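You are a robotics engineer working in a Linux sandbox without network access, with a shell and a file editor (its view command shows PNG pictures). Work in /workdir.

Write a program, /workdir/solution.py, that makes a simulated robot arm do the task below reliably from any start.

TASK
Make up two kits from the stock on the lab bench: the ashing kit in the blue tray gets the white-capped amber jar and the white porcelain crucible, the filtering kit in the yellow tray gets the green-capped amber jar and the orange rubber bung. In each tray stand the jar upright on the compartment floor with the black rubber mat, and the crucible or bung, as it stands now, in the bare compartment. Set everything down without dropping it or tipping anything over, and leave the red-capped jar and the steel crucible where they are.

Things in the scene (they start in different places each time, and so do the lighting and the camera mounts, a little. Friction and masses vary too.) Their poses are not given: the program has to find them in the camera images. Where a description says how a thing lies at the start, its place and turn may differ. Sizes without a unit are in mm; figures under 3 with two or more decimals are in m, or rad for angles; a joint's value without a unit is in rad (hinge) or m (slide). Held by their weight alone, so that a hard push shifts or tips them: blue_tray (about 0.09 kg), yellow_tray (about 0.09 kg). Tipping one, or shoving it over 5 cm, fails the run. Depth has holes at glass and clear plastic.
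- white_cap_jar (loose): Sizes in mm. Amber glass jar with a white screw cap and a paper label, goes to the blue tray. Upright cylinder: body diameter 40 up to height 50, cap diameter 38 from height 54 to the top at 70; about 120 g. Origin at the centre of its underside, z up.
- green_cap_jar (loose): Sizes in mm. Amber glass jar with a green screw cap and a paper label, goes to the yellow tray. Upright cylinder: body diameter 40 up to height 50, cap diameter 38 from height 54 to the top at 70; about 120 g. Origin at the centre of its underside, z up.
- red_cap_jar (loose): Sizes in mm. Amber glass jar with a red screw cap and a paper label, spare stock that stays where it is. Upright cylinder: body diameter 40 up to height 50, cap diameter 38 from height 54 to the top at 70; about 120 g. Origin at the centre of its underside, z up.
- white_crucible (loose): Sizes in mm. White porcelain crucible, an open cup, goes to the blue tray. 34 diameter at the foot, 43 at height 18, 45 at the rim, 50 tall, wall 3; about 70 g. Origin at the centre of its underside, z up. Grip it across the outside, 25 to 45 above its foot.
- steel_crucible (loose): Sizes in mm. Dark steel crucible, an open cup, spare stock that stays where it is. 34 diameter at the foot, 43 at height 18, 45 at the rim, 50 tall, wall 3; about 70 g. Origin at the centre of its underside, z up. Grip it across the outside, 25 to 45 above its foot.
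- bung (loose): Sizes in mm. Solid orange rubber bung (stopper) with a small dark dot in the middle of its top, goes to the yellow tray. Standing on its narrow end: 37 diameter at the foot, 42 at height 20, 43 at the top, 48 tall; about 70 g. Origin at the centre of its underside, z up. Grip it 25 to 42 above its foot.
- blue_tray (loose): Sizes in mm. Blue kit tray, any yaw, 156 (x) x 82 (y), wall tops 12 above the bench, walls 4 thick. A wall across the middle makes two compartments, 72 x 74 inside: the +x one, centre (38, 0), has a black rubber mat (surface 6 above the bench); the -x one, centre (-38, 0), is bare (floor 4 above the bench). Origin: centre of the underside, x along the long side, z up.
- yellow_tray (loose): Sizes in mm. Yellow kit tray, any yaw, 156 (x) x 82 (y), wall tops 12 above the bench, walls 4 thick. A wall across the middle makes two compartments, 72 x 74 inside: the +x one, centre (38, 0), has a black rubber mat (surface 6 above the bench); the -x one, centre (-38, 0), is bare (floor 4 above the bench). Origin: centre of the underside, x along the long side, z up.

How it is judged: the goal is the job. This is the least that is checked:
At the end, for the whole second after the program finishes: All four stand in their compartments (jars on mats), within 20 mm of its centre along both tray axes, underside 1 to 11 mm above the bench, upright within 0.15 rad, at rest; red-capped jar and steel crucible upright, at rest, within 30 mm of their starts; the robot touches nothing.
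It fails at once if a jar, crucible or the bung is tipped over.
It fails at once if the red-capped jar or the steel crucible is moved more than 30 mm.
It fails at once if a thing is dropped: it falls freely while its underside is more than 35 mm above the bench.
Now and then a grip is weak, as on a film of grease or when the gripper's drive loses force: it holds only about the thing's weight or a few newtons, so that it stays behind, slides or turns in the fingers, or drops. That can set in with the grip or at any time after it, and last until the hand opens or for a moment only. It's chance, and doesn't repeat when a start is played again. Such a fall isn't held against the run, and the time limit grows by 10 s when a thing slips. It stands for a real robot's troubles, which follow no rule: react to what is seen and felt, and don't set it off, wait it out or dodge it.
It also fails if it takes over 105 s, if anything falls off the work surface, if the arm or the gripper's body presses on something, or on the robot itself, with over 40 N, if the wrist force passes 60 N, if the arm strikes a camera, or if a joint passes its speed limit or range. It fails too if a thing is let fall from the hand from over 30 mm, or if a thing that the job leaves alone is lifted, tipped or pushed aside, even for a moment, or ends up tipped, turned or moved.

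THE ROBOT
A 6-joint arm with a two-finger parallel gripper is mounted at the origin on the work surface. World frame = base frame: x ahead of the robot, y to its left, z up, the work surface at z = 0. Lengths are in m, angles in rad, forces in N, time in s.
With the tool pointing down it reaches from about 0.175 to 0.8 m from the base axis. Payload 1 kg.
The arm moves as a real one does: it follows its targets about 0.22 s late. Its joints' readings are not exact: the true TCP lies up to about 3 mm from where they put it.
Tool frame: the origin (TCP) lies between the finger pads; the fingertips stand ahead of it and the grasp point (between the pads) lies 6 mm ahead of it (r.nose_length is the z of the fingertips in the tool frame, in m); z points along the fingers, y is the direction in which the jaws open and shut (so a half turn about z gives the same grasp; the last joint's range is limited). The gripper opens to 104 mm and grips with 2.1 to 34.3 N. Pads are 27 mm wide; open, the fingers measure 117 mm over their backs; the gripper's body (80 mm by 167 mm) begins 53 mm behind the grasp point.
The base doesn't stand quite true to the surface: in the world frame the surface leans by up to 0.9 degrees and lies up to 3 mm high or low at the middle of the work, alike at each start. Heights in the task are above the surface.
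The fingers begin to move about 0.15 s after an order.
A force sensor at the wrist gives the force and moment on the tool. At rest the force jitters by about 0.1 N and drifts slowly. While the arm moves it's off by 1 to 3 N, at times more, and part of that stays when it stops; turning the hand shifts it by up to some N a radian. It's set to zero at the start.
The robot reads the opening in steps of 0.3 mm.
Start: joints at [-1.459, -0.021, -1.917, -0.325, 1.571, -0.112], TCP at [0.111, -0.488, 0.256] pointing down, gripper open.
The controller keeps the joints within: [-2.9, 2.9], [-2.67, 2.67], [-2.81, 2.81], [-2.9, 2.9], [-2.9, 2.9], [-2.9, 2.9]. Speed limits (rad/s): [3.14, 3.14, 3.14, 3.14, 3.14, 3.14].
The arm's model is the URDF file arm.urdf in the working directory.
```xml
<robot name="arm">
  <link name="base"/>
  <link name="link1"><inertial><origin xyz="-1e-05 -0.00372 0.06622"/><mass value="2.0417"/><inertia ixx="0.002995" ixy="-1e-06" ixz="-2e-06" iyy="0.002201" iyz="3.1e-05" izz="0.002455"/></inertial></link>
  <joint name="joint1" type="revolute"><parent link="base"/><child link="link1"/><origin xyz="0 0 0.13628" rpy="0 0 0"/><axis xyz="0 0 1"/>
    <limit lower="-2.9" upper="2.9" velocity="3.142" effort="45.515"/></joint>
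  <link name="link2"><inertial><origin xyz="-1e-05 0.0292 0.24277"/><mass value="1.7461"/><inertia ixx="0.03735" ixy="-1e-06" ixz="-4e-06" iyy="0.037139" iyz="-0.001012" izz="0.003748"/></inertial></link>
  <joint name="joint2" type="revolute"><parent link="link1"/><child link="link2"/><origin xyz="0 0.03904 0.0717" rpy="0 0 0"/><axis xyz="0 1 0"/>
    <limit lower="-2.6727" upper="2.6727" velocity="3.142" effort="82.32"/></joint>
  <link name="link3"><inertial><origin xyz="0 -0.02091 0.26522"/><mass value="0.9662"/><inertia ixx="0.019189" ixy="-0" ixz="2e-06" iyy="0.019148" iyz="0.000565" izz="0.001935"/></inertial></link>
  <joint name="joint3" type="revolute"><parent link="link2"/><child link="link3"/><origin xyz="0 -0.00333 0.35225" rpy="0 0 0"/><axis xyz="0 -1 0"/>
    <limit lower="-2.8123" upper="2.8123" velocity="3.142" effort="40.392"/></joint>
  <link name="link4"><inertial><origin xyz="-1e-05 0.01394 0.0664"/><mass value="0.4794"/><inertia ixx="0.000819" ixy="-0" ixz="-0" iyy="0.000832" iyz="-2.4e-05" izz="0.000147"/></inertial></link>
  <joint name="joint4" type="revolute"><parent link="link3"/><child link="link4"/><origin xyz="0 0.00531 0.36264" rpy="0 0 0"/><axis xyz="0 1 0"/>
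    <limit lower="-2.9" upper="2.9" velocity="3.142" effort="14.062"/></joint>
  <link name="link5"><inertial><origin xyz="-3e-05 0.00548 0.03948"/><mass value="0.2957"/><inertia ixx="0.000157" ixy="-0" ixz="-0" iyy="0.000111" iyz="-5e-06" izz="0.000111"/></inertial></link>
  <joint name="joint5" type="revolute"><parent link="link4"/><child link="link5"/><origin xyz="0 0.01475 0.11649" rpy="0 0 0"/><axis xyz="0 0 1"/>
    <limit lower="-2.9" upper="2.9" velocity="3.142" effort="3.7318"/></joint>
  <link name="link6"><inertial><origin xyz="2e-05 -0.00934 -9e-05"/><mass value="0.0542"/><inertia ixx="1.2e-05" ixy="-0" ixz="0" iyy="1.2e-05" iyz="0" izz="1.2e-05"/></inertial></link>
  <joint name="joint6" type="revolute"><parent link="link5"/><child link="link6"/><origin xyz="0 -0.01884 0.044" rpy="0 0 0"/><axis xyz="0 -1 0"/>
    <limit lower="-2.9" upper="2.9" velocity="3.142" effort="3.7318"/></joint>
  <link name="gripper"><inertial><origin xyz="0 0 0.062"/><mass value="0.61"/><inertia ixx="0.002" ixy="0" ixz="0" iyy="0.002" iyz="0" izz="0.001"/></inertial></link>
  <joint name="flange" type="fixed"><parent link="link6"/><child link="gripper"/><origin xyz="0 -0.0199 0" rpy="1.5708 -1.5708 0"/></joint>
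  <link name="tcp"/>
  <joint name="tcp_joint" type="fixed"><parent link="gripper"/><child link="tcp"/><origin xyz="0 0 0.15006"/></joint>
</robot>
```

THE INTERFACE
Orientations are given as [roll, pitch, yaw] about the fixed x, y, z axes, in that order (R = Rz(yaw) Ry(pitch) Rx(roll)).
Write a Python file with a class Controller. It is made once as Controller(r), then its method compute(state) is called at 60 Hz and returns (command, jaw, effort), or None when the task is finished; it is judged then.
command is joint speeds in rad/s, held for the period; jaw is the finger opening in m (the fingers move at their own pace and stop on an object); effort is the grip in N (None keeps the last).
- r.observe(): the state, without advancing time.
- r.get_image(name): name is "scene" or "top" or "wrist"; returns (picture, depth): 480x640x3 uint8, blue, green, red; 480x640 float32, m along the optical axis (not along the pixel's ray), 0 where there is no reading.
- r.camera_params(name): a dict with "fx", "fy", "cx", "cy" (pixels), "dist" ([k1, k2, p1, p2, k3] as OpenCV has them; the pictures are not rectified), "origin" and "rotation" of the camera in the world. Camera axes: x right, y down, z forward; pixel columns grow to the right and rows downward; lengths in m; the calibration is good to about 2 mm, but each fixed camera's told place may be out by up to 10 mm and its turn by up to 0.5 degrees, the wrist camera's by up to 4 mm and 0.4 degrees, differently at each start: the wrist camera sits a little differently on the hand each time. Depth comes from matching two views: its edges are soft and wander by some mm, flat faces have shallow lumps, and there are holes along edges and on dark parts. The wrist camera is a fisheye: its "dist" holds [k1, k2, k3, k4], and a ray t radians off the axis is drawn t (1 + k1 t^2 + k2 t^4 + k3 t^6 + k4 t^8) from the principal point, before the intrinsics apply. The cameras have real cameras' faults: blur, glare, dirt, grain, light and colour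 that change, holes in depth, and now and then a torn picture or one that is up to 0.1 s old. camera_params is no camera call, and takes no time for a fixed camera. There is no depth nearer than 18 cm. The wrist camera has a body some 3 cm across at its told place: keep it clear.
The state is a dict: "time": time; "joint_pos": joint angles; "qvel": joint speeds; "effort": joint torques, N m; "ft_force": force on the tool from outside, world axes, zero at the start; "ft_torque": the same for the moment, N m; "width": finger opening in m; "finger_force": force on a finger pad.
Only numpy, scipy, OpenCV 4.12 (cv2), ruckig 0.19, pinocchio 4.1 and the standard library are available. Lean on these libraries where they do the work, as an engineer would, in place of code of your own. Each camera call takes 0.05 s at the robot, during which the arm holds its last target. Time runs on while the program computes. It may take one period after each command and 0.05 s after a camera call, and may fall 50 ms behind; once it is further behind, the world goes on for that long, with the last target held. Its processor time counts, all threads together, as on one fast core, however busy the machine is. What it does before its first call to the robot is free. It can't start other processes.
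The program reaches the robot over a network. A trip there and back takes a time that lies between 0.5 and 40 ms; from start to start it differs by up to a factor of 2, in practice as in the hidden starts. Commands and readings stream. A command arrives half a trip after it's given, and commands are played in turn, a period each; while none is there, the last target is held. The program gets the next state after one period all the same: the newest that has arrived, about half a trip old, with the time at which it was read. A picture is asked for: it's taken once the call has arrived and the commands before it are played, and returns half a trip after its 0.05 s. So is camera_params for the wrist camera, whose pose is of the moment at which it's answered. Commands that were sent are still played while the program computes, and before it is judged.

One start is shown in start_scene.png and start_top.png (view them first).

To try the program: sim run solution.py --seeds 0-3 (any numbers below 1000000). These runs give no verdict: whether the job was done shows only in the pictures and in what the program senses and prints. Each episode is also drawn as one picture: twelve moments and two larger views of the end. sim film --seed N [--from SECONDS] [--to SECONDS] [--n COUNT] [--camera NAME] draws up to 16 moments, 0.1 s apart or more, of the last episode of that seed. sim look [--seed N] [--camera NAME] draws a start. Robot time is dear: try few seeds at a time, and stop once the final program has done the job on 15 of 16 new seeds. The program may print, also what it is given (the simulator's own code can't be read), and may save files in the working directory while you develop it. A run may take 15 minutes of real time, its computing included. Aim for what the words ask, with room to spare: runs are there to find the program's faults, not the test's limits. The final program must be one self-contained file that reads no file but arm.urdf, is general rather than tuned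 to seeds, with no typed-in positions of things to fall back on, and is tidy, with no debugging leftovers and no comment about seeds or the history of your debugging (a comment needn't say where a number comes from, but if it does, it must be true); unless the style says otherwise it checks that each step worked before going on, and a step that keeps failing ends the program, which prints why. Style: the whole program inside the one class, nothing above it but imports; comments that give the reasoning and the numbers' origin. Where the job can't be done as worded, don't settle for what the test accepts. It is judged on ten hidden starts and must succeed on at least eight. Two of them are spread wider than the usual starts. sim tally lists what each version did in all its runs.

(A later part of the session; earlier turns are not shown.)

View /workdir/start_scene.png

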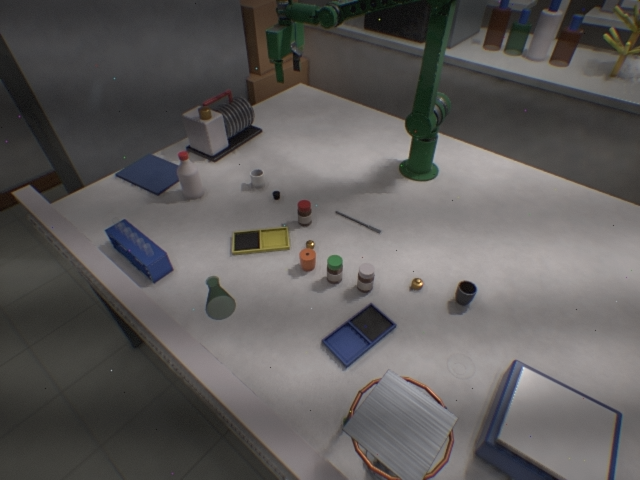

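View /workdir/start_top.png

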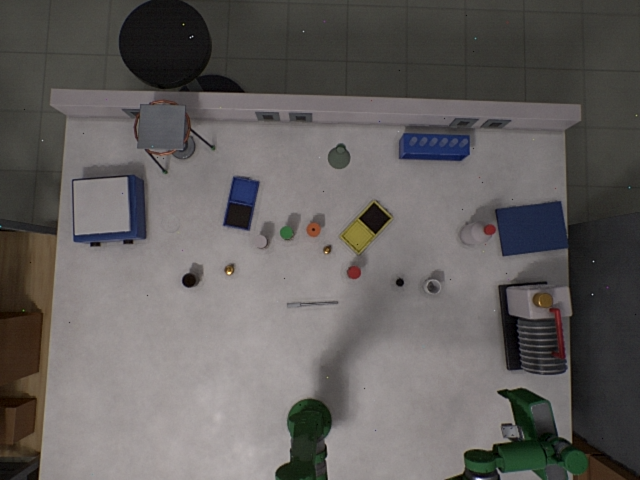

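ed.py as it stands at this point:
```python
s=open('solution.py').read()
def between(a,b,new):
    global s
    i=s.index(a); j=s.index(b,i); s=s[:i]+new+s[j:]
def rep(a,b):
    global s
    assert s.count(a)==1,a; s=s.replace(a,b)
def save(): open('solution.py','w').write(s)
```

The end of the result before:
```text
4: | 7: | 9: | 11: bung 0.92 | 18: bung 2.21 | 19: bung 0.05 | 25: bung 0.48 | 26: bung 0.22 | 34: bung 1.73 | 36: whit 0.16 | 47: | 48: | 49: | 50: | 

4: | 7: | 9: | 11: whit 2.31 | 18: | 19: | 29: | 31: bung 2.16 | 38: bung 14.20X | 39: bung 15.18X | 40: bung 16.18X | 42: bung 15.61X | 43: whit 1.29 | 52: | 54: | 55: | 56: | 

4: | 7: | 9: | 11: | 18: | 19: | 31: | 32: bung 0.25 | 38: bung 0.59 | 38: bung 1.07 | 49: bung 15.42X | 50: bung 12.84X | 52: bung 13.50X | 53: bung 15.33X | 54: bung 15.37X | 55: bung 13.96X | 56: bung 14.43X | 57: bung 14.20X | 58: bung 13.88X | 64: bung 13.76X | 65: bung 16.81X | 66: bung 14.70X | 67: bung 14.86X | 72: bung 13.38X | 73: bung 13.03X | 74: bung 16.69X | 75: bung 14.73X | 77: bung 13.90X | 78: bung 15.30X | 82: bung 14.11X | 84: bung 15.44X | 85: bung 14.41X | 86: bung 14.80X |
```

```bash
cd /workdir; sed -i 's/\[0\]\[0\] > 6:/[0][0] > 7:/' solution.py; rm d/r_*; sed -n 84,290p solution.py; awk 'length>105' solution.py; sim run solution.py --seeds 100-103
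```

```text
    def compute(self, state):
        self.state = state
        self.wrenches.append(np.r_[state["ft_force"], state["ft_torque"]])
        try:
            speeds = next(self.job, None)
        except self.Failure as failure:
            print(f"Stopped at {state['time']:.1f} s: {failure}")
            return None
        return None if speeds is None else (speeds, self.jaw, self.EFFORT)

    # ---------------------------------------------------------------- the job

    def make_kits(self):
        self.survey()
        yield from self.settle()
        yield from self.measure_trays()
        tries = dict.fromkeys(self.KITS, 0)
        while todo := [name for name in self.KITS if not self.in_place(name)]:
            name = min(todo, key=lambda n: np.linalg.norm(self.things[n] - self.pose()[:2]))
            if tries[name] == self.ATTEMPTS:
                raise self.Failure(f"the {name} is not in its place after {self.ATTEMPTS} tries")
            tries[name] += 1
            self.delivered.discard(name)
            try:
                yield from self.transfer(name)
            except self.Setback as setback:
                print(f"{self.state['time']:.1f} s, {name}: {setback}")
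                yield from self.withdraw()
                yield from self.locate(name, reach=0.15)
                for tray, pose in self.trays.items():   # one that it came down on may have shifted
                    if self.box_distance(self.local(self.things[name], pose), self.TRAY_HALF) < 0.03:
                        yield from self.view_tray(tray, 0.0)
            else:
                self.delivered.add(name)
                yield from self.withdraw()
                yield from self.check_tray(self.KITS[name][0], name)
        print(f"Both kits are made up and checked at {self.state['time']:.1f} s.")

    def measure_trays(self):
        """Measures both trays, and with them the errors of the wrist camera and of the map."""
        rough = dict(self.trays)
        first, second = sorted(self.TRAYS, key=lambda t: rough[t][1])
        # The camera's error turns with the hand and the tray doesn't, so two views from opposite
        # sides tell the two apart.
        centres, turns = [], []
        for spin in (np.pi / 2, -np.pi / 2):
            yield from self.view_tray(first, spin)
            centres.append(self.trays[first][:2])
            turns.append(self.turn(self.yaw(self.pose())))
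        bias = np.linalg.solve(turns[0] - turns[1], centres[0] - centres[1])
        if np.linalg.norm(bias) > 0.009:    # 4 mm and 0.4 degrees are allowed: about 6 mm here
            raise self.Failure(f"two views of the {first} tray disagree")
        self.camera_bias = bias
        self.trays[first][:2] -= turns[1] @ bias
        view = yield from self.view_tray(second, 0.0)
        shift = np.mean([self.trays[t][:2] - rough[t][:2] for t in self.TRAYS], axis=0)
        self.clutter[:, :2] += shift
        self.things = {name: xy + shift for name, xy in self.things.items()}
        self.refine_things(view)

    def transfer(self, name):
        """Takes a thing to its compartment and lets go of it there."""
        shape = self.SHAPES[name]
        tray, _, floor = self.KITS[name]
        bench, top = yield from self.locate(name, reach=0.04)
        tcp_height = shape.grip + self.GRASP_POINT      # above the thing's foot
        pick = self.grasp_pose(name, self.things[name], bench + top - shape.height + tcp_height)
        place = self.grasp_pose(name, self.compartment(name),
                                self.tray_bench[tray] + floor + tcp_height)
        legs, height, speed = self.plan_carry(name, pick, place, bench + tcp_height,
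                                              self.tray_bench[tray] + tcp_height)
        yield from self.grasp(name, pick)
        held = SimpleNamespace(name=name, width=self.state["width"], camera=self.camera_in_hand(),
                               picture=self.r.get_image("wrist")[0])
        for leg in legs[:-1]:
            yield from self.carry(held, leg, height, speed)
            # Here the thing hangs over its starting place or over free bench. It gets a new grip
            # if it might fall on the tray's wall, or has slid half the 15 mm that it clears it by.
            slid = self.slide_in_hand(held) > 0.007
            if slid or self.is_weak():
                yield from self.set_down(held, leg[-1, 2] - height)
                raise self.Setback(("slid in the fingers" if slid else "weak grip") + "; set down")
        yield from self.carry(held, legs[-1], height, speed)
        yield from self.set_down(held, place[2])

    def grasp(self, name, pick):
        shape = self.SHAPES[name]
        here = self.pose()
        self.jaw = shape.width + 2 * self.GAP
        rest = self.wrench()
        # The force sensor is off by up to 3 N while the arm moves.
        blocked = yield from self.follow([here, [*pick[:2], here[2], pick[3]], pick], 0.2, 0.6,
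                                         stop=lambda: self.wrench()[2] - rest[2] > 5)
        if blocked:
            raise self.Setback("the fingers met something on the way down")
        yield from self.wait(0.25)
        # The pads meet the thing slowly, so as not to knock it. The order ends a little inside the
        # thing: that gives the full grip, and the fingers don't snap shut if the thing is lost.
        yield from self.move_jaw(shape.width - 0.012, 0.07)
        yield from self.wait(0.25)
        if abs(self.state["width"] - shape.width) > 0.005:
            raise self.Setback(f"the fingers closed to {1000 * self.state['width']:.0f} mm")

    def is_lost(self, held):
        # A thing that is still between the pads keeps them within 2 mm (a jar's body, then its cap).
        return self.state["width"] < held.width - 0.005

    def is_weak(self):
        return self.state["finger_force"] < 0.8 * self.EFFORT   # a sound grip is steady to 1 %

    def carry(self, held, path, height, speed):
        """Moves the thing along a path that ends `height` above the bench, watching the grip."""
        obstacles = self.obstacles(but=held.name)
        rest = self.wrench()
        trail = []

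        def trouble():
            trail.append(self.pose())
            if self.is_lost(held):
                return "lost"
            # The moment is much quieter than the force: 0.15 N m is under 1 N at the thing's foot.
            if np.linalg.norm((self.wrench() - rest)[3:5]) > 0.15:
                return "caught on something"
            # With a weak grip the hand goes on only as far as the next place to set down.
            if self.is_weak() and self.is_free(trail[-1][None, :2], obstacles)[0]:
                return "weak grip"
            return None

        reason = yield from self.follow(path, speed, 0.6, stop=trouble)
        self.check_held(held)
        if reason == "caught on something":
            yield from self.follow([self.pose(), *trail[::-1]], speed, 0.6)
        if reason:
            xy = self.pose()[:2]
            above = min(path[::-1], key=lambda pose: np.linalg.norm(pose[:2] - xy))
            yield from self.set_down(held, above[2] - height)
            raise self.Setback(f"{reason}; set down")

    def check_held(self, held):
        """Notes where the thing is now, and raises a setback if it has left the fingers."""
        self.things[held.name] = self.pose(self.state["joint_pos"])[:2]
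        if self.is_lost(held):
            raise self.Setback("slipped out of the fingers")

    def set_down(self, held, z):
        """Lowers the thing until it touches, which is expected with the TCP at z, and lets go."""
        here = self.pose()
        if here[2] > z + 0.035:
            yield from self.follow([here, [*here[:2], z + 0.025, here[3]]], 0.15, 0.6)
        yield from self.wait(0.25)
        self.check_held(held)
        rest = self.wrench()
        # The arm gives about 2 N per mm, so even the whole 6 mm of overtravel is a light push. A
        # weak grip slides without the 2 N being felt, and the thing is then down all the same.
        touched = yield from self.follow(
            [self.pose(), [*here[:2], z - 0.006, here[3]]], 0.025, 0.4,
            stop=lambda: self.wrench(3)[2] - rest[2] > 2 or self.is_lost(held))
        if touched:     # the target has run ahead of the arm: take it back to unload the thing
            z = self.pose(self.state["joint_pos"])[2]
            yield from self.follow([self.pose(), [*here[:2], z, here[3]]], 0.05, 0.6)
        yield from self.wait(0.1 if touched else 0.25)
        self.check_held(held)
        self.jaw = held.width - 0.002
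        yield from self.move_jaw(held.width + 2 * self.GAP, 0.08)
        yield from self.wait(0.15)

    def withdraw(self):
        """Opens the fingers enough to free whatever is between them, and goes straight up."""
        free = self.JAR.width + 2 * self.GAP
        if self.jaw < free - 0.005:
            yield from self.move_jaw(free, 0.1)
            yield from self.wait(0.2)
        here = self.pose()
        yield from self.follow([here, [*here[:2], max(here[2], self.HOVER), here[3]]], 0.3, 1.0)

    def locate(self, name, reach):
        """Measures a thing from above. Returns the bench's z there and the top's height over it."""
        shape = self.SHAPES[name]
        for attempt in range(4):
            xy = self.things[name]
            spin = self.grasp_pose(name, xy, shape.grip + self.GRASP_POINT)[3]
            # Standing back puts the thing clear of the fingers' shadows in the depth picture.
            # Each further try looks from higher up, and so sees more of the bench.
            yield from self.hover(xy, spin, back=0.03, extra=0.03 * attempt)
            view = self.look("wrist", 2)
            fit = self.fit_thing(view, name, reach + 0.05 * attempt)
            if fit is not None:
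                self.things[name], top = fit
                self.refine_things(view)
                if np.linalg.norm(fit[0] - xy) < 0.03:  # else the view was too slanting to grip by
                    return view.bench(fit[0]), top
        raise self.Failure(f"can't find the {name} standing upright")

    def view_tray(self, tray, spin):
        """Measures a tray with the camera, which sits 76 mm out on the hand, above its middle."""
        for attempt in range(3):
            yield from self.hover(self.trays[tray][:2], spin, back=0.07, extra=0.02 * attempt)
            view = self.look("wrist", 2)
            fit = self.fit_tray(view, self.trays[tray])
            if fit is not None:
                self.trays[tray] = fit
                self.tray_bench[tray] = view.bench(fit[:2])
                return view
        raise self.Failure(f"can't make out the {tray} tray's walls")

    def check_tray(self, tray, newest):
        """Measures a tray again, and the things that have been put in it."""
        for self.jaw in np.linspace(self.jaw, opening, int(abs(opening - self.jaw) / speed / self.DT) + 2):
seed 100: ran (62.67 s, 2.12 s of it while the program computed)
  peaks (forces smoothed over 0.04 s; joint_speed as a share of its limit): {'wrist_N': 10.84, 'joint_speed': 0.7}
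  printed:
    Both kits are made up and checked at 61.2 s.
seed 101: ran (57.81 s, 2.15 s of it while the program computed)
  peaks (forces smoothed over 0.04 s; joint_speed as a share of its limit): {'wrist_N': 8.71, 'joint_speed': 0.71}
  printed:
    Both kits are made up and checked at 56.3 s.
seed 102: ran (60.08 s, 2.05 s of it while the program computed)
  peaks (forces smoothed over 0.04 s; joint_speed as a share of its limit): {'wrist_N': 9.05, 'joint_speed': 0.71}
  printed:
    Both kits are made up and checked at 58.6 s.
seed 103: ran (57.28 s, 2.05 s of it while the program computed)
  peaks (forces smoothed over 0.04 s; joint_speed as a share of its limit): {'wrist_N': 11.29, 'joint_speed': 0.71}
  printed:
    Both kits are made up and checked at 55.8 s.
seed 100 drawn, picture: /workdir/pics/film_28_100.png
seed 101 drawn, picture: /workdir/pics/film_28_101.png
seed 102 drawn, picture: /workdir/pics/film_28_102.png
seed 103 drawn, picture: /workdir/pics/film_28_103.png
4 run
```

```bash
cd /workdir; cat > ed6.py <<'E'
from ed import *
between("        # The arm gives about 2 N per mm","        self.check_held(held)\n        self.jaw = held.width",'''
        def touching():
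            return self.wrench(3)[2] - rest[2] > 2 or self.is_lost(held)

        # The arm gives about 2 N per mm, so even the whole 6 mm of overtravel is a light push. A
        # weak grip slides without the 2 N being felt, and the thing is then down all the same.
        bottom = [*here[:2], z - 0.006, here[3]]
        while (yield from self.follow([self.pose(), bottom], 0.025, 0.4, stop=touching)):
            touch = self.pose(self.state["joint_pos"])[2]
            if touch > z + 0.004:   # early: either the thing has slid, or it was the sensor's noise
                yield from self.wait(0.25)
                if not touching():
                    continue
            # The target has run ahead of the arm: take it back to unload the thing.
            yield from self.follow([self.pose(), [*here[:2], touch, here[3]]], 0.05, 0.6)
            break
        yield from self.wait(0.2)
''')
rep('''        for self.jaw in np.linspace(self.jaw, opening, int(abs(opening - self.jaw) / speed / self.DT) + 2):
''','''        periods = int(abs(opening - self.jaw) / (speed * self.DT)) + 2
        for jaw in np.linspace(self.jaw, opening, periods):
            self.jaw = jaw
''')
save()
E
python3 ed6.py; sed -n 300,830p solution.py; sim run solution.py --seeds 200-203
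```

```text
        view = yield from self.view_tray(tray, self.pose()[3])
        for name in names:
            fit = self.fit_thing(view, name, reach=0.04)
            if fit is not None:
                self.things[name] = fit[0]
            else:
                yield from self.locate(name, reach=0.1)
        self.refine_things(view)

    def refine_things(self, view):
        """Corrects the map, which can be out by 10 mm, for the things that a wrist view shows well."""
        for name, xy in self.things.items():
            if np.linalg.norm(xy - view.origin[:2]) < 0.22 and not self.in_place(name):
                if fit := self.fit_thing(view, name, reach=0.02):
                    self.things[name] = fit[0]

    def compartment(self, name):
        tray, along, _ = self.KITS[name]
        return self.trays[tray][:2] + self.turn(self.trays[tray][2]) @ [along, 0]

    def in_place(self, name):
        # A foot can be 16 mm off centre before it meets a wall, so within 12 mm it stands flat.
        # That doesn't hold for a thing that fell there: it may lean on a wall with its top central.
        if name not in self.delivered:
            return False
        tray, along, _ = self.KITS[name]
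        return np.abs(self.local(self.things[name], self.trays[tray]) - [along, 0]).max() < 0.012

    # ---------------------------------------------------------------- geometry and planning

    @staticmethod
    def turn(angle):
        return np.array([[np.cos(angle), -np.sin(angle)], [np.sin(angle), np.cos(angle)]])

    def local(self, xy, frame):
        """World points in the plane frame (x, y, yaw)."""
        return (xy - np.asarray(frame[:2])) @ self.turn(frame[2])

    @staticmethod
    def box_distance(xy, half):
        """Distance of points from a rectangle about the origin, negative inside."""
        d = np.abs(xy) - half
        return np.linalg.norm(np.maximum(d, 0), axis=-1) + np.minimum(d.max(axis=-1), 0)

    def tray_distance(self, xy):
        return np.min([self.box_distance(self.local(xy, tray), self.TRAY_HALF)
                       for tray in self.trays.values()], axis=0)

    @staticmethod
    def yaw(pose):
        return np.arctan2(pose[1], pose[0]) + pose[3]

    def obstacles(self, but=None):
        """Rows of (x, y, height): the clutter and the outlines of the things."""
        angles = np.linspace(0, 2 * np.pi, 16, endpoint=False)
        ring = np.c_[np.cos(angles), np.sin(angles)]
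        rows = [self.clutter]
        for name, xy in self.things.items():
            if name != but:
                shape = self.SHAPES[name]       # it may stand on a mat, 6 mm up
                rows.append(np.c_[xy + shape.radius * ring, np.full(16, shape.height + 0.006)])
        return np.vstack(rows)

    def clearance(self, pose, opening, obstacles, load=None):
        """Sideways gap between the obstacles and the hand, with `load` (a shape) in it."""
        points = obstacles[np.abs(obstacles[:, :2] - pose[:2]).max(axis=1) < 0.16]
        xy = self.local(points[:, :2], [*pose[:2], self.yaw(pose)])
        parts = [   # distance from each part, and its underside above the TCP
            (self.box_distance(xy, [0.0135, opening / 2 + 0.008]), -self.r.nose_length),
            (self.box_distance(xy, [0.040, 0.0835]), 0.047),            # the gripper's body
            (self.box_distance(xy - [0.066, -0.012], [0.028, 0.020]), 0.110),   # the camera
            (np.linalg.norm(xy, axis=1) - 0.06, 0.150)]                 # the wrist
        if load is not None:
            parts.append((np.linalg.norm(xy, axis=1) - load.radius, -load.grip - self.GRASP_POINT))
        return min(gap[points[:, 2] > pose[2] + underside - 0.010].min(initial=0.1)
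                   for gap, underside in parts)

    def grasp_pose(self, name, xy, z):
        """The pose with the most room for the open hand; given enough room, the least spin."""
        obstacles = self.obstacles(but=name)
        opening = self.SHAPES[name].width + 2 * self.GAP
        poses = [np.r_[xy, z, spin] for spin in np.linspace(-self.MAX_SPIN, self.MAX_SPIN, 29)]
        return max(poses, key=lambda p: min(self.clearance(p, opening, obstacles), 0.03)
                   - 0.002 * abs(p[3]))

    def plan_carry(self, name, pick, place, pick_level, place_level):
        """The lowest clear way from pick to above place, in legs; and its height and speed.

        The levels are the TCP's z with the thing standing on the bench at either end. The first
        leg is the lift. If there is room, the next one ends over free bench short of the tray.
        """
        shape = self.SHAPES[name]
        obstacles = self.obstacles(but=name)
        for end in (pick, place):
            if self.clearance(end, shape.width + 2 * self.GAP, obstacles) < 0:
                raise self.Failure(f"no room for the hand round the {name}")
        for height in self.CARRY:
            xy = self.route(pick[:2], place[:2], obstacles, height, height + shape.grip + 0.053)
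            path = np.c_[xy, np.linspace([pick_level + height, pick[3]],
                                         [place_level + height, place[3]], len(xy))]
            gaps = [self.clearance(p, shape.width, obstacles, shape) for p in path]
            # The ends can't be helped, so a tight end only needs the rest to be no tighter.
            if min(gaps) > min(self.MARGIN, gaps[0] - 0.001, gaps[-1] - 0.001):
                break
        else:
            raise self.Failure(f"no clear way to carry the {name}")
        free = np.flatnonzero(self.is_free(xy, obstacles) & (np.linalg.norm(xy - xy[0], axis=1) > 0.05))
        legs = [path[:free[-1] + 1], path[free[-1]:]] if len(free) else [path]
        # The lagging arm cuts corners by the square of the speed, so narrow ways are taken slowly.
        speed = 0.13 if min(gaps[6:-6], default=1) < 0.016 else 0.18
        return [np.array([pick, path[0]])] + legs, height, speed

    def is_free(self, xy, obstacles):
        """For each point, whether there is bare bench for a thing and the opening fingers."""
        nearest, _ = spatial.KDTree(obstacles[:, :2], balanced_tree=False).query(xy)
        return (self.tray_distance(xy) > 0.04) & (nearest > 0.05)

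    def route(self, start, goal, obstacles, load_height, body_height):
        """Points 5 mm apart on the cheapest way over a grid, where nearness to things costs."""
        step = 2 * self.CELL
        cells = self.cells[::2, ::2]
        size = np.array(cells.shape[:2])

        def index(xy):
            ij = np.clip(np.rint((xy - self.MAP_ORIGIN) / step).astype(int), 0, size - 1)
            return ij[..., 0] * size[1] + ij[..., 1]

        def distance(height):
            free = np.ones(size, bool)
            free.flat[index(obstacles[obstacles[:, 2] > height - 0.010, :2])] = False
            return step * ndimage.distance_transform_edt(free) if not free.all() else free * 1.0

        # Half the diagonals of the closed fingers and of the gripper's body.
        gap = np.minimum(distance(load_height) - 0.032, distance(body_height) - 0.093)
        radius = np.linalg.norm(cells, axis=2)
        cost = 1 + 30 * (np.maximum(0.035 - gap, 0) / 0.025) ** 3
        cost += 3 * (self.tray_distance(cells) < 0.025)     # a thing that lands on a wall tips
        cost += 2 * (distance(0) < 0.03)                    # and one that lands on a thing, too
        cost += 100 * ((radius < 0.24) | (radius > 0.77))   # well within the arm's reach
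        nodes = np.arange(size.prod()).reshape(size)
        edges = [(nodes[:-1], nodes[1:], 1), (nodes[:, :-1], nodes[:, 1:], 1),
                 (nodes[:-1, :-1], nodes[1:, 1:], 2 ** 0.5), (nodes[:-1, 1:], nodes[1:, :-1], 2 ** 0.5)]
        a, b, length = (np.concatenate([np.broadcast_to(e[k], e[0].shape).ravel() for e in edges])
                        for k in range(3))
        graph = sparse.csr_matrix((length * (cost.flat[a] + cost.flat[b]), (a, b)), [nodes.size] * 2)
        _, toward = csgraph.dijkstra(graph, False, index(goal), return_predecessors=True)
        way = [index(start)]
        while toward[way[-1]] >= 0:
            way.append(toward[way[-1]])
        points = np.vstack([start, cells.reshape(-1, 2)[way[1:-1]], goal])
        return self.smooth(points, 0.005, 0.018)[0]

    @staticmethod
    def smooth(points, spacing, rounding, weights=1.0):
        """Resamples a polyline and rounds its corners. Returns the points and their arc lengths."""
        def arc(p):
            return np.r_[0, np.cumsum(np.linalg.norm(np.diff(p, axis=0) * weights, axis=1) + 1e-9)]

        s = arc(points)
        even = np.linspace(0, s[-1], int(s[-1] / spacing) + 2)
        points = np.column_stack([np.interp(even, s, column) for column in points.T])
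        pad = int(4 * rounding / spacing) + 1       # mirroring through the ends keeps them fixed
        padded = np.pad(points, ((pad, pad), (0, 0)), "reflect", reflect_type="odd")
        points = ndimage.gaussian_filter1d(padded, rounding / spacing, axis=0)[pad:-pad]
        return points, arc(points)

    # ---------------------------------------------------------------- motion

    def frame(self, q):
        pin.framesForwardKinematics(self.model, self.data, np.asarray(q))
        return self.data.oMf[self.tcp].copy()

    def pose(self, q=None):
        """The hand pose for joint angles, by default those of the target."""
        frame = self.frame(self.q if q is None else q)
        x, y, z = frame.translation
        axis = frame.rotation[:2, 0] @ self.turn(np.arctan2(y, x))
        return np.array([x, y, z, np.arctan2(axis[1], axis[0])])

    def joints(self, pose):
        """Inverse kinematics by Newton steps from the present target, which is always close."""
        goal = pin.SE3(pin.rpy.rpyToMatrix(np.pi, 0, self.yaw(pose)), pose[:3])
        q = self.q.copy()
        for _ in range(3):
            error = pin.log6(self.frame(q).actInv(goal)).vector
            q += np.linalg.solve(pin.computeFrameJacobian(self.model, self.data, q, self.tcp), error)
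        if np.abs(q - self.q).max() > 0.2 or np.any(np.abs(q) > self.model.upperPositionLimit - 0.05):
            raise self.Failure(f"the pose {pose.round(3)} is out of reach")
        return q

    def follow(self, poses, speed, acceleration, stop=None):
        """Moves the target along a path. It ends early, with that value, if `stop()` gives one."""
        # A radian of spin counts as 0.2 m, which keeps the last joint to about 2 rad/s.
        path, s = self.smooth(np.array(poses, float), 0.002, 0.008, [1, 1, 1, 0.2])
        limits = ruckig.InputParameter(1)
        limits.target_position = [s[-1]]
        limits.max_velocity, limits.max_acceleration = [speed], [acceleration]
        limits.max_jerk = [8 * acceleration]
        profile = ruckig.Trajectory(1)
        ruckig.Ruckig(1).calculate(limits, profile)
        for t in np.arange(self.DT, profile.duration + self.DT, self.DT):
            if stop and (reason := stop()):
                return reason
            along = profile.at_time(min(t, profile.duration))[0][0]
            change = self.joints(np.array([np.interp(along, s, c) for c in path.T])) - self.q
            periods = int(np.abs(change).max() / (2.4 * self.DT)) + 1   # the limit is 3.14 rad/s
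            for _ in range(periods):
                self.q = self.q + change / periods
                yield change / (periods * self.DT)
        return None

    def wait(self, seconds):
        for _ in range(round(seconds / self.DT)):
            yield np.zeros(6)

    def settle(self):
        """Waits for the free arm to catch up, and takes its readings as the target from then on."""
        yield from self.wait(0.35)
        for _ in range(60):
            if np.abs(self.state["qvel"]).max() < 0.012:
                break
            yield np.zeros(6)
        self.q = np.array(self.state["joint_pos"])

    def move_jaw(self, opening, speed):
        periods = int(abs(opening - self.jaw) / (speed * self.DT)) + 2
        for jaw in np.linspace(self.jaw, opening, periods):
            self.jaw = jaw
            yield np.zeros(6)

    def hover(self, xy, spin, back, extra):
        """Brings the empty hand to rest above xy, standing `back` from it along the tool's x."""
        here = self.pose()
        yaw = np.arctan2(xy[1], xy[0]) + spin
        goal = xy - self.turn(yaw) @ [back, 0]
        goal = np.r_[goal, self.HOVER + extra, yaw - np.arctan2(goal[1], goal[0])]
        # The way is an arc about the base, raised where tall things stand near it.
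        radius, angle, spins = np.linspace(
            *[[np.hypot(*p[:2]), np.arctan2(p[1], p[0]), p[3]] for p in (here, goal)], 30).T
        path = np.c_[radius * np.cos(angle), radius * np.sin(angle), np.full(30, goal[2]), spins]
        obstacles = self.obstacles()
        obstacles = obstacles[obstacles[:, 2] > 0.1]
        for pose in path:
            while self.clearance(pose, self.WIDE, obstacles) < 2 * self.MARGIN and pose[2] < 0.35:
                pose[2] += 0.02
        goal[2] = path[-1, 2]
        path[:, 2] = np.maximum(np.linspace(here[2], goal[2], 30), path[:, 2].max())
        self.jaw = self.WIDE
        yield from self.follow([here, *path, goal], 0.45, 1.1)
        yield from self.settle()

    def wrench(self, count=7):
        """Wrist force and moment: the median of the last readings, which drops brief shocks."""
        return np.median(list(self.wrenches)[-count:], axis=0)

    # ---------------------------------------------------------------- seeing

    @staticmethod
    def intrinsics(params):
        return np.array([[params["fx"], 0, params["cx"]], [0, params["fy"], params["cy"]], [0, 0, 1]])

    def look(self, camera, count):
        """Merges some pictures into points over the fitted bench, and into a map seen from above."""
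        pictures, depths = zip(*[self.r.get_image(camera) for _ in range(count)])
        params = self.r.camera_params(camera)
        if camera not in self.rays:
            pixels = np.indices((480, 640), float)[::-1].reshape(2, -1).T[:, None].copy()
            lens = cv2.fisheye if camera == "wrist" else cv2
            rays = lens.undistortPoints(pixels, self.intrinsics(params), np.array(params["dist"]))[:, 0]
            used = np.flatnonzero(np.linalg.norm(rays, axis=1) < 1.5)   # drops the fisheye's rim
            self.rays[camera] = used, np.c_[rays[used], np.ones(len(used))]
        used, rays = self.rays[camera]
        rays = rays @ pin.rpy.rpyToMatrix(*params["rotation"]).T
        origin = np.array(params["origin"], float)
        if camera == "wrist":
            origin[:2] -= self.turn(self.yaw(self.pose())) @ self.camera_bias

        # The median of the readings that there are; holes are 0, and so sort to the front.
        depths = np.sort(np.reshape(depths, (count, -1))[:, used], axis=0)
        holes = np.minimum((depths == 0).sum(axis=0), count - 1)
        depth = np.take_along_axis(depths, np.array([holes + count - 1, holes + count]) // 2, 0).mean(0)
< truncated lines 282-303 >
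...lours relative to it don't depend on the light.
        colour = np.median(np.reshape(pictures, (count, -1, 3))[:, used], axis=0)
        colour /= np.median(colour[seen & (np.abs(height) < 0.003)][::7], axis=0)

        # Each cell of the map shows its highest point, and an empty one its nearest neighbour's.
        ij = np.rint((points[:, :2] - self.MAP_ORIGIN) / self.CELL).astype(int)
        inside = np.flatnonzero(((ij >= 0) & (ij < self.MAP_SHAPE)).all(axis=1)
                                & (seen | (camera != "wrist")))
        inside = inside[np.argsort(height[inside])]
        shown = np.full(self.MAP_SHAPE, -1)
        shown[ij[inside, 0], ij[inside, 1]] = inside
        gap, nearest = ndimage.distance_transform_edt(shown < 0, return_indices=True)
        shown = shown[tuple(nearest)]
        view = SimpleNamespace(xy=points[seen, :2], height=height[seen], bench=bench, origin=origin,
                               height_map=np.where(gap < 3, height[shown], 0).astype(np.float32),
                               colour_map=colour[shown].astype(np.float32),
                               hole_map=~seen[shown] & (gap < 3))
        view.bumps = self.find_bumps(view)
        return view

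    def survey(self):
        """Maps the bench with the top camera, or failing that with the slanting one."""
        for camera in ("top", "top", "scene", "top", "scene"):
            view = self.look(camera, 5)
            self.things = self.name_things(view.bumps)
            self.trays = self.find_trays(view)
            missing = [n for n in (*self.SHAPES, *self.TRAYS) if n not in self.things | self.trays]
            if not missing:
                self.clutter = self.find_clutter(view)
                return
        raise self.Failure(f"can't make out: {', '.join(missing)}")

    def ring(self, inner, outer):
        """A mask of the cells between two radii about its middle."""
        radius = self.CELL * np.hypot(*np.mgrid[-13:14, -13:14])
        return (radius >= inner) & (radius < outer)

    def find_bumps(self, view):
        """The upright things in a view, clearest first: round bumps, told apart by their heights."""
        core, rim, around = self.ring(0, 0.011), self.ring(0.014, 0.024), self.ring(0.029, 0.038)
        disc = self.ring(0, 0.024)
        kernel = disc / disc.sum() - around / around.sum()
        score = cv2.filter2D(np.minimum(view.height_map, 0.08), -1, kernel.astype(np.float32))
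        radius = np.linalg.norm(self.cells, axis=2)
        peaks = (score == ndimage.maximum_filter(score, 15)) & (score > 0.007) & (radius < 0.82)
        peaks[:13] = peaks[-13:] = peaks[:, :13] = peaks[:, -13:] = False
        bumps = []
        for i, j in np.argwhere(peaks)[np.argsort(-score[peaks])]:
            window = np.s_[i - 13:i + 14, j - 13:j + 14]
            height, colour = view.height_map[window], view.colour_map[window]
            if np.percentile(height[around], 70) > 0.016 or height[disc].max() > 0.095:
                continue    # part of something larger
            middle, edge = np.median(height[core]), np.median(height[rim])
            if edge < max(0.010, middle / 3):
                continue    # too narrow
            b, g, r = np.median(colour[core], axis=0)
            redness = (r - g) / (r + g + b + 0.1)
            if 0.062 < middle < 0.088:
                shape = self.JAR
            elif 0.038 < middle < 0.062 and redness > 0.04:
                shape = self.BUNG
            elif middle < edge:     # hollow; from afar, soft depth shows the rim at half its height
                shape = self.CRUCIBLE
            else:
                continue
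            upper = self.ring(0, 0.029) & (height > 0.6 * np.percentile(height[disc], 90))
            bumps.append(SimpleNamespace(shape=shape, xy=self.cells[window][upper].mean(axis=0),
                                         redness=redness, brightness=np.median(colour[disc])))
        return bumps

    def name_things(self, bumps):
        """Places by name. Things of one shape are ranked by colour, which glare and shade upset
        less than a fixed threshold; they stay unnamed unless all are there and clearly differ."""
        things = {}
        for names, cue in ((("green jar", "white jar", "red jar"), lambda b: b.redness / 0.035),
                           (("steel crucible", "white crucible"), lambda b: b.brightness / 0.12),
                           (("bung",), lambda b: 0)):
            alike = sorted([b for b in bumps if b.shape is self.SHAPES[names[0]]][:len(names)], key=cue)
            if len(alike) == len(names) and np.all(np.diff([cue(b) for b in alike]) > 1):
                things.update({name: b.xy for name, b in zip(names, alike)})
        return things

    def fit_thing(self, view, name, reach):
        """Centre and height of a thing's top in a wrist view, or None if it isn't well seen.

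        It is the bump of its shape nearest to where it was last, bar those that are other things.
        """
        shape = self.SHAPES[name]
        others = np.array([xy for n, xy in self.things.items() if n != name])
        places = [b.xy for b in view.bumps if b.shape is shape
                  and np.linalg.norm(b.xy - self.things[name]) < reach
                  and np.linalg.norm(b.xy - others, axis=1).min() > 0.025]
        if not places:
            return None
        xy = min(places, key=lambda p: np.linalg.norm(p - self.things[name]))
        near = (np.linalg.norm(view.xy - xy, axis=1) < 0.031) & (view.height > 0.6 * shape.height)
        if near.sum() < 40:
            return None
        points, height = view.xy[near], view.height[near]
        hollow = shape is self.CRUCIBLE
        top = np.percentile(height, 95 if hollow else 60)
        points = points[height > top - 0.009]
        if not hollow:
            # A top is flat. Fitted with a paraboloid, the flank of a fallen thing of radius R
            # gives a bend of 1 / 4R, about 12 per m.
            inner = near & (np.linalg.norm(view.xy - xy, axis=1) < 0.015)
            offsets = view.xy[inner] - xy
            basis = np.c_[-(offsets ** 2).sum(axis=1), offsets, np.ones(len(offsets))]
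            if len(offsets) < 40 or np.linalg.lstsq(basis, view.height[inner], rcond=None)[0][0] > 7:
                return None
            points = cv2.convexHull(points.astype(np.float32))[:, 0].astype(float)
        # The rim of a cup, or the outline of a flat top, is a circle.
        fit = optimize.least_squares(lambda c: np.linalg.norm(points - c[:2], axis=1) - c[2],
                                     [*xy, shape.width / 2], loss="soft_l1", f_scale=0.001)
        if abs(fit.x[2] - shape.width / 2) > 0.004:
            return None
        return fit.x[:2], max(top, shape.height)

    def find_trays(self, view):
        """Rough (x, y, yaw) of the trays: a square of their colour beside a dark one."""
        b, g, r = np.moveaxis(view.colour_map, 2, 0)
        total = r + g + b + 0.3     # the addend keeps noise in dark parts from passing for colour
        low = view.height_map < 0.02
        tints = {"blue": (b - r) / total, "yellow": (np.minimum(r, g) - b) / total}
        dark = np.clip(1 - view.colour_map.max(axis=2), 0, 0.7) / 0.7
        grid = np.mgrid[-0.090:0.091:0.004, -0.054:0.055:0.004].reshape(2, -1).T
        outside = self.box_distance(grid, self.TRAY_HALF) > 0
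        mat = self.box_distance(grid - [0.038, 0], [0.036, 0.037]) < 0
        plastic = ~outside & ~mat
        trays = {}
        for name, tint in tints.items():
            tint = np.clip(tint / 0.14, 0, 1) * low

            def mismatch(pose):
                ij = ((pose[:2] + grid @ self.turn(pose[2]).T - self.MAP_ORIGIN) / self.CELL).T
                c, d = (ndimage.map_coordinates(m, ij, order=1) for m in (tint, dark))
                return (c[outside].mean() - c[plastic].mean()
                        + (d[outside].mean() - (d * (1 - c))[mat].mean()) / 2)

            # The opening removes the thin walls and leaves the bare half, 80 mm square.
            labels, count = ndimage.label(ndimage.binary_opening(tint > 0.6, np.ones((7, 7))))
            halves = [self.cells[labels == k + 1] for k in range(count)]
            guesses = [np.r_[half.mean(axis=0) + self.turn(yaw) @ [0.038, 0], yaw]
                       for half in halves if 0.003 < len(half) * self.CELL ** 2 < 0.010
                       for yaw in np.arange(0, 2 * np.pi, 0.1)]
            if guesses:
                guess = min(guesses, key=mismatch)
                simplex = guess + np.vstack([np.zeros(3), np.diag([0.004, 0.004, 0.05])])
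                fit = optimize.minimize(mismatch, guess, method="Nelder-Mead",
                                        options={"initial_simplex": simplex, "xatol": 5e-4})
                if fit.fun < -0.65:     # a perfect match gives -1.5
                    trays[name] = fit.x
        return trays

    def fit_tray(self, view, guess):
        """Fits the lines of a tray's walls to the points at wall-top height; None if they don't fit."""
        walls = (view.height > 0.008) & (view.height < 0.014)
        points = view.xy[walls]
        points = points[self.box_distance(self.local(points, guess), self.TRAY_HALF) < 0.03]
        if len(points) < 100:
            return None

        def miss(pose):
            xy = self.local(points, pose)
            outer = self.box_distance(xy, self.TRAY_HALF - 0.002)
            return np.where((np.abs(xy[:, 0]) < -outer), xy[:, 0], outer)   # or the middle wall

        shifts = np.mgrid[-0.024:0.025:0.004, -0.024:0.025:0.004].reshape(2, -1).T
        start = min((guess + [*shift, 0] for shift in shifts),
                    key=lambda pose: np.minimum(np.abs(miss(pose)), 0.005).sum())
        fit = optimize.least_squares(miss, start, loss="cauchy", f_scale=0.002, x_scale=[1, 1, 15])
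        # The walls are 540 mm long in all; ask for points in 5 mm cells along half of that.
        on_walls = points[np.abs(fit.fun) < 0.003]
        if len(np.unique(np.rint(on_walls / 0.005), axis=0)) < 70 or len(on_walls) < len(points) / 2:
            return None
        return fit.x

    def find_clutter(self, view):
        """Rows of (x, y, height) for all that stands on the bench besides the things and trays."""
        # Soft depth rounds off small things, so they are taken to be 10 mm taller than they look.
        raised = ndimage.binary_opening(view.height_map > 0.011, np.ones((2, 2)))
        height = np.where(raised, view.height_map + 0.010, 0)
        # Glass has no depth. Where a large piece shows against the bench it is taken for a conical
        # flask (the one here is about 100 mm tall); the rest is small or thin, like a dish.
        labels, count = ndimage.label(ndimage.binary_opening(view.hole_map, np.ones((3, 3))))
        cone = np.minimum(0.02 + 4 * self.CELL * ndimage.distance_transform_edt(labels), 0.12)
        for k in range(1, count + 1):
            glass = labels == k
            large = glass.sum() * self.CELL ** 2 > 0.0015
            height[glass] = cone[glass] if large and np.median(view.colour_map[glass]) < 0.8 else 0.03
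        height[(self.tray_distance(self.cells) < 0.008) & (height < 0.03)] = 0
        # A thing's soft edge trails off behind it, over the bench that it hides from the camera.
        for name, xy in self.things.items():
            hidden = (xy - view.origin[:2]) * self.SHAPES[name].height / view.origin[2]
            for spot, radius in ((xy, 0.034), (xy + hidden, 0.027)):
                height[(np.linalg.norm(self.cells - spot, axis=2) < radius) & (height < 0.09)] = 0
        # The arm itself is in the picture, from its base out to the camera on its hand.
        tip = self.frame(self.state["joint_pos"]).translation
        arm = self.local(self.cells, [*tip[:2] / 2, np.arctan2(tip[1], tip[0])])
        arm = self.box_distance(arm, [np.hypot(*tip[:2]) / 2, 0]) < 0.14
        height[arm & (np.linalg.norm(self.cells, axis=2) > 0.1)] = 0
        height = ndimage.maximum_filter(height, 2)[::2, ::2]
        return np.c_[self.cells[::2, ::2][height > 0] - self.CELL / 2, height[height > 0]]

    def camera_in_hand(self):
        """The wrist camera's parameters, and the transform from the tool frame to it."""
        params = self.r.camera_params("wrist")
        camera = pin.SE3(pin.rpy.rpyToMatrix(*params["rotation"]), np.array(params["origin"]))
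        return params, camera.actInv(self.frame(self.state["joint_pos"]))

    def slide_in_hand(self, held):
        """How far the thing has slid down since it was gripped.

        It is too near for depth. The edges in a strip across its top, between the fingers, are
        compared with those in the picture taken at the grip, for each slide in turn.
        """
        shape = self.SHAPES[held.name]
        params, to_camera = held.camera
        top = self.GRASP_POINT + shape.grip - shape.height
        x, y = np.mgrid[-shape.radius - 0.005:shape.radius + 0.012:0.001, -0.008:0.0081:0.002]

        def sample(picture, slide):
            points = np.c_[x.ravel(), y.ravel(), np.full(x.size, top + slide)] @ to_camera.rotation.T
            pixels, _ = cv2.fisheye.projectPoints(points[None], np.zeros(3), to_camera.translation,
                                                  self.intrinsics(params), np.array(params["dist"]))
            strip = cv2.remap(picture, pixels.reshape(*x.shape, 2).astype(np.float32), None,
                              cv2.INTER_LINEAR)
            # Steps in the logarithm stay the same as the hand moves through light and shade.
            return np.abs(np.gradient(np.log(strip + 10.0), axis=0)).ravel()
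seed 200: ran (60.42 s, 2.37 s of it while the program computed)
  peaks (forces smoothed over 0.04 s; joint_speed as a share of its limit): {'wrist_N': 10.28, 'joint_speed': 0.7}
  printed:
    Both kits are made up and checked at 58.9 s.
seed 201: ran (79.33 s, 2.38 s of it while the program computed)
  peaks (forces smoothed over 0.04 s; joint_speed as a share of its limit): {'wrist_N': 36.9, 'joint_speed': 0.71}
  printed:
    29.9 s, white crucible: weak grip; set down
    48.5 s, bung: slipped out of the fingers
    Both kits are made up and checked at 77.8 s.
seed 202: ran (58.76 s, 2.08 s of it while the program computed)
  peaks (forces smoothed over 0.04 s; joint_speed as a share of its limit): {'wrist_N': 9.88, 'joint_speed': 0.71}
  printed:
    Both kits are made up and checked at 57.2 s.
seed 203: ran (65.98 s, 2.0 s of it while the program computed)
  peaks (forces smoothed over 0.04 s; joint_speed as a share of its limit): {'wrist_N': 11.17, 'joint_speed': 0.71}
  printed:
    25.8 s, white jar: weak grip; set down
    Both kits are made up and checked at 64.5 s.
seed 200 drawn, picture: /workdir/pics/film_32_200.png
seed 201 drawn, picture: /workdir/pics/film_32_201.png
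seed 202 drawn, picture: /workdir/pics/film_32_202.png
seed 203 drawn, picture: /workdir/pics/film_32_203.png
4 run
```

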